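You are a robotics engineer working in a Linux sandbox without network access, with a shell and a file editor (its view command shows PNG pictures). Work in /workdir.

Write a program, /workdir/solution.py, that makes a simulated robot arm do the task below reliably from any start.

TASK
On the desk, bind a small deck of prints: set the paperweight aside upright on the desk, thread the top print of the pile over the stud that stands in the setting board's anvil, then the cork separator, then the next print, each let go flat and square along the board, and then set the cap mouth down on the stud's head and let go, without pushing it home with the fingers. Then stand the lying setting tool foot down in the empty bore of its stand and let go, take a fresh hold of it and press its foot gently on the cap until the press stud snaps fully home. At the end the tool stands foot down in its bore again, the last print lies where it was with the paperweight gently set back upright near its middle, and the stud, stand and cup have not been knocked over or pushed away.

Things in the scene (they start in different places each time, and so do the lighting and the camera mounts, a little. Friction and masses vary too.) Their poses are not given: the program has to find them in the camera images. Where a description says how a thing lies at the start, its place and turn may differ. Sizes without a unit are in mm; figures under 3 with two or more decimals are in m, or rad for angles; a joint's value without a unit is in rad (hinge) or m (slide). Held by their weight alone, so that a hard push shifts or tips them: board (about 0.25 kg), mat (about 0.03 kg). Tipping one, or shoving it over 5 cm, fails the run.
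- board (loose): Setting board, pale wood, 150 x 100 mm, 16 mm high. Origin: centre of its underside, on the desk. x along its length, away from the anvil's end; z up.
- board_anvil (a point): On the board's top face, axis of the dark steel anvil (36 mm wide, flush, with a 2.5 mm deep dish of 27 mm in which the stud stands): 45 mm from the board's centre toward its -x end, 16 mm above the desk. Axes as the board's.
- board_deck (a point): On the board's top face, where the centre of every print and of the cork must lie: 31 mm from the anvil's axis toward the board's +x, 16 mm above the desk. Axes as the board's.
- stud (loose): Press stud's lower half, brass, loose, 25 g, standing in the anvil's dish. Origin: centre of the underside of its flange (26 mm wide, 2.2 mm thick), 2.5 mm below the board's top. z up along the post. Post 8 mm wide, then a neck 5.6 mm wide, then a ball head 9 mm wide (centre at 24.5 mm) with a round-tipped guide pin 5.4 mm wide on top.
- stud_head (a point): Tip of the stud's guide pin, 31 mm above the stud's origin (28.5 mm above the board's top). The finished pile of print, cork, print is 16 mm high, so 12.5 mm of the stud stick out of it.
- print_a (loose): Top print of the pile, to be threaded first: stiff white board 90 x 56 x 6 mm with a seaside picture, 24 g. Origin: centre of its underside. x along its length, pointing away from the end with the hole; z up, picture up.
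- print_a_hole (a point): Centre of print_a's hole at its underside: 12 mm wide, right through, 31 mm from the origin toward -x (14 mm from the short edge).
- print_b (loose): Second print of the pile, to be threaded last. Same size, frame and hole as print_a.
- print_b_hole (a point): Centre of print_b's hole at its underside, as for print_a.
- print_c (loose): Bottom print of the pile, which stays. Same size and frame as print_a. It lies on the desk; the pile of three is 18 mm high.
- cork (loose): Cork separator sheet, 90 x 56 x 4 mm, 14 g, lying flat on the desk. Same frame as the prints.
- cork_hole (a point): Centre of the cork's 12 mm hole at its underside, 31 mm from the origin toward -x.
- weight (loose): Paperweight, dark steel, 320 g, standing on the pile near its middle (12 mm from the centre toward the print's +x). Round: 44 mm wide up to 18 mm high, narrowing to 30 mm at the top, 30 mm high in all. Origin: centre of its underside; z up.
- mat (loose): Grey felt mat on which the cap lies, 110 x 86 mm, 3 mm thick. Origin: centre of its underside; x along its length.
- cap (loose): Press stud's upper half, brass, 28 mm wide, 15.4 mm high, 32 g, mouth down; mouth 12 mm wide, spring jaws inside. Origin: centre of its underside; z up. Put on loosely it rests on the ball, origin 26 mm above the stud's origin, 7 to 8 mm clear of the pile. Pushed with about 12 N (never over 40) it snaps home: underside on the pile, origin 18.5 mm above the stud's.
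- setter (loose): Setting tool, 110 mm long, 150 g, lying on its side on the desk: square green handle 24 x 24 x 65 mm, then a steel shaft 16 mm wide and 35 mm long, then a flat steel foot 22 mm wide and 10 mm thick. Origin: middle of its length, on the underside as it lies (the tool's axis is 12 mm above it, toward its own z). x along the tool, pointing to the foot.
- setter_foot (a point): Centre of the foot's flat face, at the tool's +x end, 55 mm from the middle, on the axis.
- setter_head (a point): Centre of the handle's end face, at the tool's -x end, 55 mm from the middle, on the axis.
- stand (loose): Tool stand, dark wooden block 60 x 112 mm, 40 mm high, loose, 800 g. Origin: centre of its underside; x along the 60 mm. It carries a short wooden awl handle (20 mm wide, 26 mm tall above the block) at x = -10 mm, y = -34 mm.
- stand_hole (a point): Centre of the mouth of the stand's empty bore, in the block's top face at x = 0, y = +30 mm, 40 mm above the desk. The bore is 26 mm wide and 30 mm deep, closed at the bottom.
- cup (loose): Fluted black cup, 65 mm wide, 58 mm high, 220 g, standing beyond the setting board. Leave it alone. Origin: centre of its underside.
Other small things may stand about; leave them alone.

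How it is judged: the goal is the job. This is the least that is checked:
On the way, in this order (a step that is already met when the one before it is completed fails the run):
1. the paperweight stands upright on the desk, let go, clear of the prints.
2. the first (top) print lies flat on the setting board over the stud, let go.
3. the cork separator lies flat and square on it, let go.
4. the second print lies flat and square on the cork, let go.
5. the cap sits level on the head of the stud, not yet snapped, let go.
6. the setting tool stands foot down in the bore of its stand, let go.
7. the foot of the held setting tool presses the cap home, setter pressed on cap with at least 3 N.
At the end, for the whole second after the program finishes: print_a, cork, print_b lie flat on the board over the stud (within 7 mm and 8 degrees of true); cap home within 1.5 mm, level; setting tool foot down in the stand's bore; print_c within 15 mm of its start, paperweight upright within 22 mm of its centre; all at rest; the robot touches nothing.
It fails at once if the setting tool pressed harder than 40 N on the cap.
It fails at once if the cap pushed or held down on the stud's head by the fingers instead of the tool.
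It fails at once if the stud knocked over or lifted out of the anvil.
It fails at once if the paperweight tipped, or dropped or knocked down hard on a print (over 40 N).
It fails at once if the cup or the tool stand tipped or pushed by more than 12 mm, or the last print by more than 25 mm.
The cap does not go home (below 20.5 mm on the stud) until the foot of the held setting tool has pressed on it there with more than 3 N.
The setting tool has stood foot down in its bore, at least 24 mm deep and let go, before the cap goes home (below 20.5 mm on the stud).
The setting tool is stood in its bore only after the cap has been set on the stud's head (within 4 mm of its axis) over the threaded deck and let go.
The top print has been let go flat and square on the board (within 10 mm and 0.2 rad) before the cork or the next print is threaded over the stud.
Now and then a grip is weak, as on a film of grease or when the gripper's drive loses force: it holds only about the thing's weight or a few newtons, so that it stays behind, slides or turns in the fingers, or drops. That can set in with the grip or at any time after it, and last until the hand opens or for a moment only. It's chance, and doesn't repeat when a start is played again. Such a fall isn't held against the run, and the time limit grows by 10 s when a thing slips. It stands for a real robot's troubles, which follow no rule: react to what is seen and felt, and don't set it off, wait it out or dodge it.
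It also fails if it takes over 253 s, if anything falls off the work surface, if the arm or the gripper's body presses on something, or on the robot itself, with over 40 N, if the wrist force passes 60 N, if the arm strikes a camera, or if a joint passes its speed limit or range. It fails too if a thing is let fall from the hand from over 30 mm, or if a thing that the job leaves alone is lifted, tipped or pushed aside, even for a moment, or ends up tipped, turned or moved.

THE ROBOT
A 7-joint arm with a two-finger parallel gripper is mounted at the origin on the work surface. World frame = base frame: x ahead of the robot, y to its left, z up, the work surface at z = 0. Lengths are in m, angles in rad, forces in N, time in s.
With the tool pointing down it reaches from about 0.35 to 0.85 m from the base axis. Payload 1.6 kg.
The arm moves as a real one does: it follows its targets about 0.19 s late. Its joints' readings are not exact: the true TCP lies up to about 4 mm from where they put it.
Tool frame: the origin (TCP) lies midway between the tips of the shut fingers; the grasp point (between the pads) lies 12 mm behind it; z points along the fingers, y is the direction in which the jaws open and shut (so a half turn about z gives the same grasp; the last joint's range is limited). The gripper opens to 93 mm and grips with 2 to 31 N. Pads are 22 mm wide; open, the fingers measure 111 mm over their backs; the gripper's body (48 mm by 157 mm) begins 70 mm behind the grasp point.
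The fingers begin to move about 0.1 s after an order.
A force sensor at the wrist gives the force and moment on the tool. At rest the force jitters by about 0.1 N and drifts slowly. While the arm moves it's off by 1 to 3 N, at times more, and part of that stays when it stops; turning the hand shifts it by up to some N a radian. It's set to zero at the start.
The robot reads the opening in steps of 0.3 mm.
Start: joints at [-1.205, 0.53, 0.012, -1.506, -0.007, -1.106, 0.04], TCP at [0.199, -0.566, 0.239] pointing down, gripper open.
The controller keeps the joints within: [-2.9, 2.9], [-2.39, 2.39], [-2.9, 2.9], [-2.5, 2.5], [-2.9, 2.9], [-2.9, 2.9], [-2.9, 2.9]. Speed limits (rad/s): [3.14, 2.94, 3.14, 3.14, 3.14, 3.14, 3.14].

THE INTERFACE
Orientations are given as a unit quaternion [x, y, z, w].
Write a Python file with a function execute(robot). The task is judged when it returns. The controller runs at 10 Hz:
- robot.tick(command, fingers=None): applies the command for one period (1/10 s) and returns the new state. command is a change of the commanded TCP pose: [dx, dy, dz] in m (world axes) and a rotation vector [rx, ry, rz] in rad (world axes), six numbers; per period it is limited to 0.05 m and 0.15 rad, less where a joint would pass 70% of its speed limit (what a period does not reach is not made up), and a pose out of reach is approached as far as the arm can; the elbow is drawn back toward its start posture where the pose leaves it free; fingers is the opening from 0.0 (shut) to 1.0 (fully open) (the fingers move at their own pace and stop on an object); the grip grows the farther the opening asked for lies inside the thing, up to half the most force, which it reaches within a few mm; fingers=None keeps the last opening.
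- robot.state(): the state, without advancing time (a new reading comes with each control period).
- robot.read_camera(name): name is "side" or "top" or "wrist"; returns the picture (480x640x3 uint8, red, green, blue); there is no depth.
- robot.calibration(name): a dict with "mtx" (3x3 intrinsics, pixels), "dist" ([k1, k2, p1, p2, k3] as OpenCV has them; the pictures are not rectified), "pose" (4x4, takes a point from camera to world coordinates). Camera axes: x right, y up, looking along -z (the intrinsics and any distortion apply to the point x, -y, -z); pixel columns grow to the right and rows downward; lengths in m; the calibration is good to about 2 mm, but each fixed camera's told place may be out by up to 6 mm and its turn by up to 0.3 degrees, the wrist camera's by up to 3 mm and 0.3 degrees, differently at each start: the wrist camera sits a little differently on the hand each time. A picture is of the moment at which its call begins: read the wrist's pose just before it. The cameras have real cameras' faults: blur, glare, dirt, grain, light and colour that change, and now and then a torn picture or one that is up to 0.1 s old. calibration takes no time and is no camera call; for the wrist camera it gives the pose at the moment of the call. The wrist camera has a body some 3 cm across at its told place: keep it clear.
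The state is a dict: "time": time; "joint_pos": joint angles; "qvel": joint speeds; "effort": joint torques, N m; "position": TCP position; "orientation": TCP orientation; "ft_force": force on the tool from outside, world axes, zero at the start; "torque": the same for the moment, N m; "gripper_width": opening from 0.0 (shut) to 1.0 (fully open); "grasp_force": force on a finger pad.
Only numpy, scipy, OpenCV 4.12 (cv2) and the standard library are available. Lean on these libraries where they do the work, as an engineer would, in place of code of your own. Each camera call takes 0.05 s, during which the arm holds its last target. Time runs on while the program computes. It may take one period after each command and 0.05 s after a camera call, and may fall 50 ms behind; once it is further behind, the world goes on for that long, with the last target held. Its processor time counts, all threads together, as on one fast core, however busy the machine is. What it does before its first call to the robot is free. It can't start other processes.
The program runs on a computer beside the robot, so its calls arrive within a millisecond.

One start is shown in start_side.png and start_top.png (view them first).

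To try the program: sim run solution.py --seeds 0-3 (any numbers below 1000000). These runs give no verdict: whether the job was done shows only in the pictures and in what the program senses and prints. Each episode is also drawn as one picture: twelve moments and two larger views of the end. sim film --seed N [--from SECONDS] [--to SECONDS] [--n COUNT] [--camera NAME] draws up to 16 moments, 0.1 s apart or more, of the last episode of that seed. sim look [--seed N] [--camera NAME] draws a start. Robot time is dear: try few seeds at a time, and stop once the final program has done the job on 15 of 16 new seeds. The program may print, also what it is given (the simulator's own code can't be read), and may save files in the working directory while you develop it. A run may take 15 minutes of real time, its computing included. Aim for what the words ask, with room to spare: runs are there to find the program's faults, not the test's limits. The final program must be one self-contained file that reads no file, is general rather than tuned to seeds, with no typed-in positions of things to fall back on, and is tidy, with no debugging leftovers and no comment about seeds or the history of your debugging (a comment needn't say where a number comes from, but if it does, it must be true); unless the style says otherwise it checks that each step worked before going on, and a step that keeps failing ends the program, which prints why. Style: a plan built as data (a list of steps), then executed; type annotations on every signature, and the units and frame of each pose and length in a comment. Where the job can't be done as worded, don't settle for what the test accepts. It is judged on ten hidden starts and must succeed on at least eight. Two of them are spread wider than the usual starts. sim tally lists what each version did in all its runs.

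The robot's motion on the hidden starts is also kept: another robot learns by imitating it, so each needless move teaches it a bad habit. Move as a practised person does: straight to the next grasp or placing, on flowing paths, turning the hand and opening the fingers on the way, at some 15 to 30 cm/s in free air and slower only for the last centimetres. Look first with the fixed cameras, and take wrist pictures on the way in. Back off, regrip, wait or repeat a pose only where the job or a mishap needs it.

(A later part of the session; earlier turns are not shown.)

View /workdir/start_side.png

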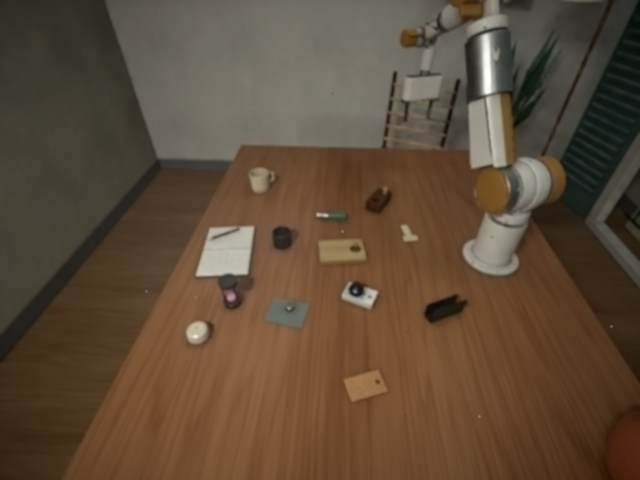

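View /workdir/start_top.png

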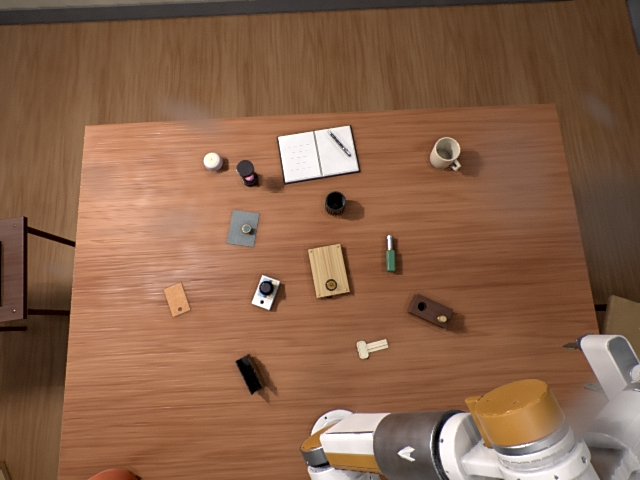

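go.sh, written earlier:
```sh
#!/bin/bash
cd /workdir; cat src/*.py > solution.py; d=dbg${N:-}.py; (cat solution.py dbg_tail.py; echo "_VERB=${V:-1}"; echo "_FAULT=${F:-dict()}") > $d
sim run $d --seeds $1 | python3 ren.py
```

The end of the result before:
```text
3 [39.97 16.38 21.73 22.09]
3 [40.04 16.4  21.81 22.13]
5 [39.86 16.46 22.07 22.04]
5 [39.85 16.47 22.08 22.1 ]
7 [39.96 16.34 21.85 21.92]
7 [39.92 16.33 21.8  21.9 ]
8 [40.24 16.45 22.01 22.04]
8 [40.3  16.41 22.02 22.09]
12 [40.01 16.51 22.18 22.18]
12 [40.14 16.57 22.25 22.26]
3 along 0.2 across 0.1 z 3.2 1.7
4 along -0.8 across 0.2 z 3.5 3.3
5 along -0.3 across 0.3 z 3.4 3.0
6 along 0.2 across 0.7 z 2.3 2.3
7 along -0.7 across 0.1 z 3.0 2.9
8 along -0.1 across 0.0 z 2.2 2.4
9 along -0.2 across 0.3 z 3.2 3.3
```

```bash
cd /workdir; cat src/a_geom.py src/b_fit.py src/c_survey.py
```

```bash
cd /workdir; cat src/d_arm.py; cat go.sh dbg_tail.py
```

```bash
cd /workdir; cat src/e_job.py
```

```text
"""Bind a deck of prints with a press stud.

The fixed cameras give every thing's rough place; the wrist camera then fits the thing's known
outline on the way in, and the wrist force finds the last millimetres of height.

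Units: m, rad, N, s, and px where said. A pose is a 4x4 matrix that takes points from a thing's
own frame to the world (base) frame, unless its comment names another frame.
"""
from __future__ import annotations

from dataclasses import dataclass, replace
from typing import Any, Callable, Sequence

import cv2
import numpy as np
from scipy import fft, ndimage, optimize, signal
from scipy.spatial.transform import Rotation

Array = np.ndarray


class Mishap(Exception):
    """A step did not work; it may be tried again."""


# ---------------------------------------------------------------------------- geometry

def pose(x: float = 0.0, y: float = 0.0, z: float = 0.0,
         yaw: float = 0.0, pitch: float = 0.0, roll: float = 0.0) -> Array:
    """Pose from a shift (m) and turns about z, the new y and the new x (rad)."""
    matrix = np.eye(4)
    matrix[:3, :3] = Rotation.from_euler("ZYX", [yaw, pitch, roll]).as_matrix()
    matrix[:3, 3] = x, y, z
    return matrix


def nudge(twist: Array) -> Array:
    """Pose from a shift (m) and a rotation vector (rad)."""
    matrix = np.eye(4)
    matrix[:3, :3] = cv2.Rodrigues(np.array(twist[3:6], float))[0]
    matrix[:3, 3] = twist[:3]
    return matrix


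def carry(frame: Array, points: Array) -> Array:
    """Points (m) taken from `frame` to the frame in which `frame` is given."""
    return points @ frame[:3, :3].T + frame[:3, 3]


def raised(frame: Array, rise: float) -> Array:
    """The pose moved up by `rise` (m, world z)."""
    return pose(z=rise) @ frame


def at_height(frame: Array, z: float) -> Array:
    """The pose moved to the height `z` (m, world)."""
    return raised(frame, z - frame[2, 3])


def heading(frame: Array) -> float:
    """Direction of the frame's x axis on the desk (rad, world)."""
    return float(np.arctan2(frame[1, 0], frame[0, 0]))


def apart(first: Array, second: Array) -> float:
    """Level distance between two poses (m)."""
    return float(np.linalg.norm(first[:2, 3] - second[:2, 3]))


def wrap(angle: float) -> float:
    """The angle brought into -pi..pi (rad)."""
    return (angle + np.pi) % (2 * np.pi) - np.pi


def box(xs: Sequence[float], ys: Sequence[float], zs: Sequence[float]) -> Array:
    """Corners of a box, or of a rectangle if one range has a single value (m)."""
    return np.array([(x, y, z) for x in xs for y in ys for z in zs], float)


def rings(*sections: tuple[float, float], x: float = 0.0, y: float = 0.0) -> Array:
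    """Points on level circles, each given as (diameter, z), about the upright through x, y (m)."""
    turn = np.linspace(0, 2 * np.pi, 36, endpoint=False)
    return np.vstack([np.c_[x + width / 2 * np.cos(turn), y + width / 2 * np.sin(turn), np.full(36, z)]
                      for width, z in sections])


def rounded_box(xs: Sequence[float], ys: Sequence[float], zs: Sequence[float], radius: float) -> Array:
    """Points on a box with rounded edges (m)."""
    rays = box((-1, 0, 1), (-1, 0, 1), (-1, 0, 1))
    rays = rays[rays.any(axis=1)]
    core = box(*[(low + radius, high - radius) for low, high in (xs, ys, zs)])
    return (core[:, None] + radius * rays / np.linalg.norm(rays, axis=1, keepdims=True)).reshape(-1, 3)


# ---------------------------------------------------------------------------- the things

@dataclass(frozen=True)
class Shape:
    """What a camera sees of a thing, as convex point sets in the thing's own frame (m)."""
    solids: tuple[Array, ...] = ()  # parts that show as silhouettes and hide one another
    marks: tuple[Array, ...] = ()   # flat figures on its faces
    blinds: tuple[Array, ...] = ()  # parts that only hide others

    @property
    def body(self) -> tuple[Array, ...]:
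        """The room that the thing takes up; with no solids, that under its first mark."""
        return self.solids or (np.vstack([self.marks[0], self.marks[0] * [1, 1, 0]]),)


SHEET_X, SHEET_Y = (-0.045, 0.045), (-0.028, 0.028)  # m, sheet frame
PRINT_THICK, CORK_THICK = 0.006, 0.004  # m
HOLE_X = -0.031       # m, sheet frame
BOARD_TOP = 0.016     # m, board frame
ANVIL_X = -0.045      # m, board frame
STUD_TIP = 0.0445     # m, board frame
CAP_LOOSE = 0.0395    # m, board frame: the cap's underside as it rests on the ball
CAP_HOME = 0.032      # m, board frame: the same, snapped home
CAP_HIGH = 0.0154     # m
MAT_THICK = 0.003     # m
BORE = pose(y=0.030, z=0.040)  # mouth of the bore, stand frame
BORE_DEEP = 0.030     # m
# The middle of the setter's foot, setter frame; its z runs up the tool toward the handle.
FOOT = pose(x=0.055, z=0.012, pitch=-np.pi / 2)


def sheet(thick: float) -> Shape:
    """A print or the cork, `thick` (m) high."""
    return Shape(marks=(box(SHEET_X, SHEET_Y, (thick,)), rings((0.012, thick), x=HOLE_X)))


PRINT, CORK = sheet(PRINT_THICK), sheet(CORK_THICK)
BOARD = Shape(marks=(box((-0.075, 0.075), (-0.05, 0.05), (BOARD_TOP,)),
                     rings((0.036, BOARD_TOP), x=ANVIL_X)))
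WEIGHT = Shape((rings((0.044, 0), (0.044, 0.018), (0.030, 0.030)),))
MAT = Shape(marks=(box((-0.055, 0.055), (-0.043, 0.043), (MAT_THICK,)),))
CAP = Shape(marks=(rings((0.0275, 0.015)), rings((0.021, CAP_HIGH))))
SETTER = Shape((rounded_box((-0.055, 0.010), (-0.012, 0.012), (0, 0.024), 0.003),
                carry(FOOT, rings((0.016, 0.010), (0.016, 0.042))),
                carry(FOOT, rings((0.020, 0.042), (0.020, 0.045))),
                carry(FOOT, rings((0.022, 0), (0.022, 0.010)))))
STAND = Shape((box((-0.03, 0.03), (-0.056, 0.056), (0, 0.04)),),
              (box((-0.03, 0.03), (-0.056, 0.056), (0.04,)), carry(BORE, rings((0.026, 0)))),
              (rings((0.022, 0.040), (0.022, 0.066), x=-0.010, y=-0.034),))

FULL_OPENING = 0.093  # m


def pads(opening: float) -> Shape:
    """The fingers' green pads at an opening (m), tool frame."""
    return Shape(tuple(box((-0.01, 0.01), (side * opening / 2, side * (opening / 2 + 0.003)), (-0.0465, -0.0015))
                       for side in (-1, 1)))


def fingers(opening: float) -> list[Array]:
    """Hulls round the two fingers at an opening (m), tool frame."""
    return [np.vstack([box((-0.012, 0.012), (side * opening / 2, side * (opening / 2 + back)), (z,))
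                       for z, back in ((0.001, 0.006), (-0.07, 0.012))]) for side in (-1, 1)]


# ---------------------------------------------------------------------------- fitting outlines

GAMMA = 2.2
# Edges are sought in lightness and two amplified colour differences, mixed from red, green and blue.
OPPONENT = np.array([[0.33, 0.34, 0.33], [1.2, -1.2, 0.0], [0.5, 0.5, -1.0]])


@dataclass(frozen=True)
class View:
    """A picture freed of lens distortion."""
    image: Array   # red, green and blue in 0..255, float32
    matrix: Array  # 3x3 intrinsics, px
    camera: Array  # pose of the camera (x right, y up, looking along -z)
    hidden: tuple[Array, ...] = ()  # convex point sets that hide what is sought, m, world

    def hiding(self, covers: Sequence[Array]) -> View:
        """The view with more convex point sets (m, world) masked."""
        return replace(self, hidden=(*self.hidden, *covers))

    @property
    def projection(self) -> Array:
        """3x4 matrix from world points (m) to pixels."""
        return self.matrix @ np.diag([1.0, -1.0, -1.0]) @ np.linalg.inv(self.camera)[:3]


@dataclass(frozen=True)
class Doubt:
    """How far a guessed pose may be off, in the thing's own frame."""
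    spread: tuple[float, ...]  # standard deviations along x, y, z (m) and about them (rad)
    reach: float = 0.0         # m, searched along x and y before fitting
    turn: float = 0.0          # rad, searched about z before fitting


@dataclass(frozen=True)
class Fit:
    """A pose found in a picture."""
    pose: Array
    support: float  # share of the visible outline that lies on edges


def pixels(projection: Array, points: Array) -> Array:
    """Where points (m) fall in the picture (px)."""
    rays = points @ projection[:, :3].T + projection[:, 3]
    return rays[..., :2] / rays[..., 2:]


def edge_field(image: Array, floor: float | None = None) -> Array:
    """Edge directions as the cosine and sine of twice their angle, fading below the energy `floor`."""
    across, down = (np.atleast_3d(cv2.Sobel(image, cv2.CV_32F, *order, scale=1 / 8)) for order in ((1, 0), (0, 1)))
    xx, yy, xy = (np.einsum("ijk,ijk->ij", a, b) for a, b in ((across, across), (down, down), (across, down)))
    if floor is None:
        floor = 3 * float(np.median((xx + yy)[::4, ::4])) + 1e-6
    return np.dstack([xx - yy, 2 * xy]) / (xx + yy + floor)[..., None]


def outline(view: View, shape: Shape, frame: Array) -> tuple[Array, Array]:
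    """Visible points of the shape's outline (m, its own frame) and their outward normals in the picture."""
    projection = view.projection @ frame
    parts = shape.solids + shape.marks
    flat = [pixels(projection, part).astype(np.float32) for part in parts]
    masks = np.zeros((1 + len(shape.solids), *view.image.shape[:2]), np.uint8)
    covers = [(0, pixels(view.projection, cover).astype(np.float32)) for cover in view.hidden]
    covers += [(0, pixels(projection, blind).astype(np.float32)) for blind in shape.blinds]
    for layer, cover in covers + list(enumerate(flat[:len(shape.solids)], 1)):
        hull = np.int32(cv2.convexHull(cover).clip(-5000, 5000))
        cv2.fillConvexPoly(masks[layer], hull, 1)
        cv2.polylines(masks[layer], [hull], True, 1, 7)
    cv2.rectangle(masks[0], (0, 0), (masks.shape[2] - 1, masks.shape[1] - 1), 1, 12)
    points, normals = [], []
    for index, (part, corners) in enumerate(zip(parts, flat)):
        order = cv2.convexHull(corners, returnPoints=False).ravel()
        order = np.r_[order, order[0]]
        sides = np.diff(corners[order], axis=0)
        run = np.r_[0, np.cumsum(np.linalg.norm(sides, axis=1))]
        stations = np.arange(2.0, run[-1], max(3.0, run[-1] / 160))
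        spots = np.column_stack([np.interp(stations, run, axis) for axis in part[order].T])
        along = sides[np.searchsorted(run, stations) - 1]
        column, row = np.int32(pixels(projection, spots).clip(0, np.array(masks.shape[:0:-1]) - 1)).T
        layers = [0] + [1 + other for other in range(len(shape.solids)) if other != index < len(shape.solids)]
        clear = ~masks[:, row, column][layers].any(axis=0)
        points.append(spots[clear])
        normals.append((along[:, ::-1] * [1, -1] / np.linalg.norm(along, axis=1, keepdims=True))[clear])
    return np.vstack(points), np.vstack(normals)


def search(view: View, shape: Shape, guess: Array, doubt: Doubt) -> Array:
    """The pose on a grid of shifts and turns about the guess whose outline lies best on edges."""
    edges = cv2.GaussianBlur(edge_field(cv2.transform(cv2.pyrDown(view.image), OPPONENT)), (0, 0), 1.0)
    for cover in view.hidden:
        hull = cv2.convexHull(pixels(view.projection, cover).astype(np.float32) / 2)
        cv2.fillConvexPoly(edges, np.int32(hull.clip(-5000, 5000)), 0)
    steps = np.linspace(-doubt.reach, doubt.reach, 2 * min(round(doubt.reach / 0.0012), 45) + 1)
    shifts = box(steps, steps, (0,))
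    best, found = -np.inf, guess
    for turn in np.linspace(-doubt.turn, doubt.turn, 2 * round(doubt.turn / 0.035) + 1):
        frame = guess @ pose(yaw=turn)
        points, normals = outline(replace(view, hidden=()), shape, frame)
        if not len(points):
            continue
        every = slice(None, None, 1 + len(points) // 80)
        (nx, ny), projection = normals[every].T, view.projection @ frame
        rays = np.float32(points[every] @ projection[:, :3].T + projection[:, 3])
        rays = rays.T[:, None] + np.float32(projection[:, :3] @ shifts.T)[..., None]
        seen = cv2.remap(edges, *(rays[:2] / (2 * rays[2])), cv2.INTER_LINEAR)
        scores = seen.reshape(len(shifts), -1) @ np.float32(np.c_[nx * nx - ny * ny, 2 * nx * ny].ravel() / len(nx))
        if scores.max() > best:
            best, found = scores.max(), frame @ pose(*shifts[scores.argmax()])
    return found


def nearest_edges(view: View, spots: Array, normals: Array, span: int) -> tuple[Array, Array]:
    """Offset (px) and strength of the best edge within `span` (px) along each spot's normal."""
    offsets = np.arange(-span - 1, span + 1.01, 0.5)
    lines = spots[:, None] + normals[:, None] * offsets[:, None]
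    along = (normals[:, ::-1] * [1, -1])[:, None]
    colours = sum(cv2.remap(view.image, np.float32(lines + side * along), None, cv2.INTER_LINEAR)
                  for side in (-2, 0, 2)) / 3
    # Blur mixes light, not pixel values: only without the gamma does an edge lie at the steepest slope.
    level = colours.mean(axis=(1, 2), keepdims=True) + 1
    profile = (level / GAMMA * (colours / level) ** GAMMA) @ OPPONENT.T
    slope = np.linalg.norm(ndimage.gaussian_filter1d(profile, 1.6, axis=1, order=1, mode="nearest"), axis=2)
    peaks = (slope[:, 1:-1] > slope[:, :-2]) & (slope[:, 1:-1] >= slope[:, 2:])
    merit = peaks * slope[:, 1:-1] * np.exp(-0.5 * (offsets[1:-1] / span) ** 2)
    index, rows = merit.argmax(axis=1) + 1, np.arange(len(spots))
    before, peak, after = (slope[rows, index + k] for k in (-1, 0, 1))
    fraction = np.clip(0.5 * (after - before) / (2 * peak - before - after + 1e-6), -1, 1)
    return offsets[index] + 0.5 * fraction, 2 * peak * peaks.any(axis=1)


def fit(view: View, shape: Shape, guess: Array, doubt: Doubt, spans: Sequence[int] = (6, 4, 3)) -> Fit:
    """Fit the shape's outline to the picture's edges, looking within each of `spans` (px) in turn."""
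    start = search(view, shape, guess, doubt) if doubt.reach else guess
    projection = view.projection @ start
    scale = np.r_[doubt.spread, 0.3]  # the last is the swelling of the whole outline by blur and glare, px
    unknowns, support = np.zeros(7), 0.0
    for span in spans:
        frame = nudge(unknowns * scale)
        points, normals = outline(view, shape, start @ frame)
        if len(points) < 20:
            return Fit(guess, 0.0)
        spots = pixels(projection @ frame, points)
        offset, strength = nearest_edges(view, spots, normals, span)
        targets = np.sum(spots * normals, axis=1) + offset
        trust = np.minimum(strength / (np.median(strength) + 1e-6), 1)

        def gaps(trial: Array) -> Array:
            moved = pixels(projection @ nudge(trial * scale), points)
            return np.sum(moved * normals, axis=1) + trial[6] * scale[6] - targets

        def costs(trial: Array) -> Array:
            gap = gaps(trial) * 5 / span
            return np.r_[trust * np.sign(gap) * np.sqrt(np.log1p(gap ** 2)), trial]

        unknowns = optimize.least_squares(costs, unknowns, method="lm", x_scale="jac", ftol=1e-4).x
        support = float(np.mean((np.abs(gaps(unknowns)) < 1.2) & (strength > 2.0)))
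    return Fit(start @ nudge(unknowns * scale), support)


# ---------------------------------------------------------------------------- survey of the desk

CELL = 0.003  # m
# World x and y (m) of the cells of a plan of the desk that covers the arm's reach.
PLAN_X, PLAN_Y = np.meshgrid(np.arange(0.2, 0.92, CELL), np.arange(-0.62, 0.66, CELL), indexing="ij")


@dataclass(frozen=True)
class Pattern:
    """How a thing looks from above."""
    height: float  # m above the desk of the face that shows
    # Scores in -1..1 a cell that is lighter, bluer and greener than the desk by these log ratios.
    tint: Callable[[Array, Array, Array], Array]
    # (x, y, length, width, tint), m in the thing's frame; a width of 0 makes a disc.
    patches: tuple[tuple[float, float, float, float, float], ...]

    def distances(self, x: Array, y: Array, yaw: float) -> list[Array]:
        """Signed distance (m) to each patch from places x, y (m, world axes, from the thing's origin)."""
        u, v = x * np.cos(yaw) + y * np.sin(yaw), y * np.cos(yaw) - x * np.sin(yaw)
        return [np.maximum(abs(u - px) - length / 2, abs(v - py) - width / 2) if width
                else np.hypot(u - px, v - py) - length / 2 for px, py, length, width, _ in self.patches]

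    def gap(self, frame: Array) -> Array:
        """Distance (m) of every cell of the plan from the thing at the pose `frame`."""
        return np.min(self.distances(PLAN_X - frame[0, 3], PLAN_Y - frame[1, 3], heading(frame)), axis=0)

    def template(self, yaw: float) -> Array:
        """Edge field and tint of the thing turned by `yaw` (rad), as three layers of plan cells."""
        half = int(max(np.hypot(x, y) + np.hypot(a, b) / 2 for x, y, a, b, _ in self.patches) / CELL) + 3
        x, y = np.mgrid[-half:half + 1, -half:half + 1] * CELL
        paint = np.zeros(x.shape, np.float32)
        for distance, patch in zip(self.distances(x, y, yaw), self.patches):
            paint += np.clip(0.5 - distance / CELL, 0, 1) * (patch[4] - paint)
        edges = edge_field(paint, 0.01)
        near = ndimage.binary_dilation(paint != 0, iterations=3)
        tint = (paint - paint[near].mean()) * near
        return np.float32([*np.moveaxis(edges, 2, 0) / np.linalg.norm(edges, axis=2).sum(), 2 * tint / abs(tint).sum()])


# In the order in which they are sought: the plainest to see come first.
PATTERNS = {
    "board": Pattern(BOARD_TOP, lambda light, blue, green: np.tanh(light / 0.2),
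                     ((0, 0, 0.15, 0.1, 1), (ANVIL_X, 0, 0.036, 0, -1))),
    "pile": Pattern(0.018, lambda light, blue, green: np.tanh((light + 0.3 * blue) / 0.3),
                    ((0, 0, 0.09, 0.056, 1), (0.012, 0, 0.044, 0, -1), (HOLE_X, 0, 0.012, 0, -1))),
    "setter": Pattern(0.018, lambda light, blue, green: np.tanh(green / 0.25),
                      ((-0.0225, 0, 0.065, 0.024, 1), (0.0325, 0, 0.045, 0.018, 0.4))),
    "mat": Pattern(MAT_THICK, lambda light, blue, green: np.tanh(blue / 0.25) * (abs(light) < 0.9),
                   ((0, 0, 0.11, 0.086, 1),)),
    "cup": Pattern(0.058, lambda light, blue, green: np.tanh(-light / 1.5), ((0, 0, 0.07, 0, 1),)),
    "stand": Pattern(0.04, lambda light, blue, green: np.tanh(-(light + 3 * green) / 0.7),
                     ((0, 0.003, 0.064, 0.122, 1), (-0.008, -0.04, 0.022, 0, -3))),
    "cork": Pattern(CORK_THICK,
                    lambda light, blue, green: (np.tanh(green / 0.04) + np.tanh(light / 0.15)) / 2
                    - 2 * np.clip(blue - 0.25, 0, 0.5),
                    ((0, 0, 0.09, 0.056, 1), (HOLE_X, 0, 0.012, 0, -0.5))),
}
CAP_PATTERN = Pattern(0.018, lambda light, blue, green: np.tanh(-blue / 0.3),
                      ((0, 0, 0.029, 0, 1), (0, 0, 0.02, 0, -0.5)))
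OUTWARD = np.radians(np.arange(-75, 76, 7.5))  # rad, world: headings of things that point away from the robot


def contrast(view: View, height: float) -> Array:
    """Plan of an RGB picture at `height` (m), as log ratios of its colours to the bare desk nearby."""
    cells = [[0, CELL, PLAN_X[0, 0]], [CELL, 0, PLAN_Y[0, 0]], [0, 0, height], [0, 0, 1]]
    plan = cv2.warpPerspective(view.image, view.projection @ cells, PLAN_X.shape[::-1],
                               flags=cv2.INTER_LINEAR | cv2.WARP_INVERSE_MAP, borderMode=cv2.BORDER_REPLICATE)
    small = cv2.resize(plan, None, fx=0.25, fy=0.25, interpolation=cv2.INTER_AREA).astype(np.uint8)
    desk = cv2.resize(cv2.medianBlur(small, 21).astype(np.float32), PLAN_X.shape[::-1])
    return np.log((plan + 8) / (desk + 8))


def likeness(view: View, pattern: Pattern, yaws: Array) -> Array:
    """How well the pattern's edges and tint both match, for each yaw (rad) and each cell of the plan."""
    ratios = contrast(view, pattern.height)
    red, green, blue = np.moveaxis(ratios, 2, 0)
    tint = pattern.tint((red + green + blue) / 3, blue - red, green - (2 * red + blue) / 3)
    size = [fft.next_fast_len(n + 32, real=True) for n in PLAN_X.shape]
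    spectrum = fft.rfft2(np.float32([*np.moveaxis(edge_field(ratios), 2, 0), tint]), size)
    scores = []
    for yaw in yaws:
        template = pattern.template(yaw)
        half = template.shape[1] // 2
        product = spectrum * fft.rfft2(template[:, ::-1, ::-1], size)
        matches = fft.irfft2(np.array([product[0] + product[1], product[2]]), size)
        edges, tints = matches[:, half:half + PLAN_X.shape[0], half:half + PLAN_X.shape[1]]
        scores.append(edges.clip(0) * (tints + 0.3).clip(0))
    return np.array(scores)


def spot(views: Sequence[View], pattern: Pattern, allowed: Array, yaws: Array) -> Array:
    """Pose on the desk, among the allowed cells, at which the views best show the pattern."""
    scores = likeness(views[0], pattern, yaws)
    for view in views[1:]:
        # The cameras' told places disagree by up to some cells.
        scores += np.array([cv2.dilate(layer, np.ones((3, 3))) for layer in likeness(view, pattern, yaws)])
    turn, row, column = np.unravel_index(np.argmax(scores * allowed), scores.shape)
    return pose(PLAN_X[row, column], PLAN_Y[row, column], yaw=yaws[turn])


def survey(top: View, side: View) -> dict[str, Array]:
    """Rough poses of all the things, with their origins at the desk's height."""
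    found, allowed = {}, np.hypot(PLAN_X, PLAN_Y) < 0.9
    for name, pattern in PATTERNS.items():
        # The cork is nearly the colour of the desk, and may lie in the top camera's glare.
        found[name] = spot((top, side) if name == "cork" else (top,), pattern, allowed,
                           np.zeros(1) if name == "cup" else OUTWARD)
        allowed &= pattern.gap(found[name]) > 0.012
    found["cap"] = spot((top,), CAP_PATTERN, PATTERNS["mat"].gap(found["mat"]) < -0.012, np.zeros(1))
    return found


def parking_place(top: View, found: dict[str, Array]) -> Array:
    """Pose of a bare place on the desk for the paperweight, near the pile and out of every grasp's way."""
    room = np.min([pattern.gap(found[name]) for name, pattern in PATTERNS.items()], axis=0)
    strange = np.abs(cv2.GaussianBlur(contrast(top, 0.0), (0, 0), 1.5)).max(axis=2) > 0.35
    bare = ndimage.distance_transform_edt(~strange) * CELL
    start = found["pile"] @ pose(x=0.012)
    way = np.hypot(PLAN_X - start[0, 3], PLAN_Y - start[1, 3])
    cost = (way + 20 * (0.068 - room).clip(0) + 5 * (0.07 - bare).clip(0)
            + 10 * (abs(np.hypot(PLAN_X, PLAN_Y) - 0.55) - 0.15).clip(0))
    cell = np.unravel_index(cost.argmin(), cost.shape)
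    return pose(PLAN_X[cell], PLAN_Y[cell], yaw=heading(start))
```

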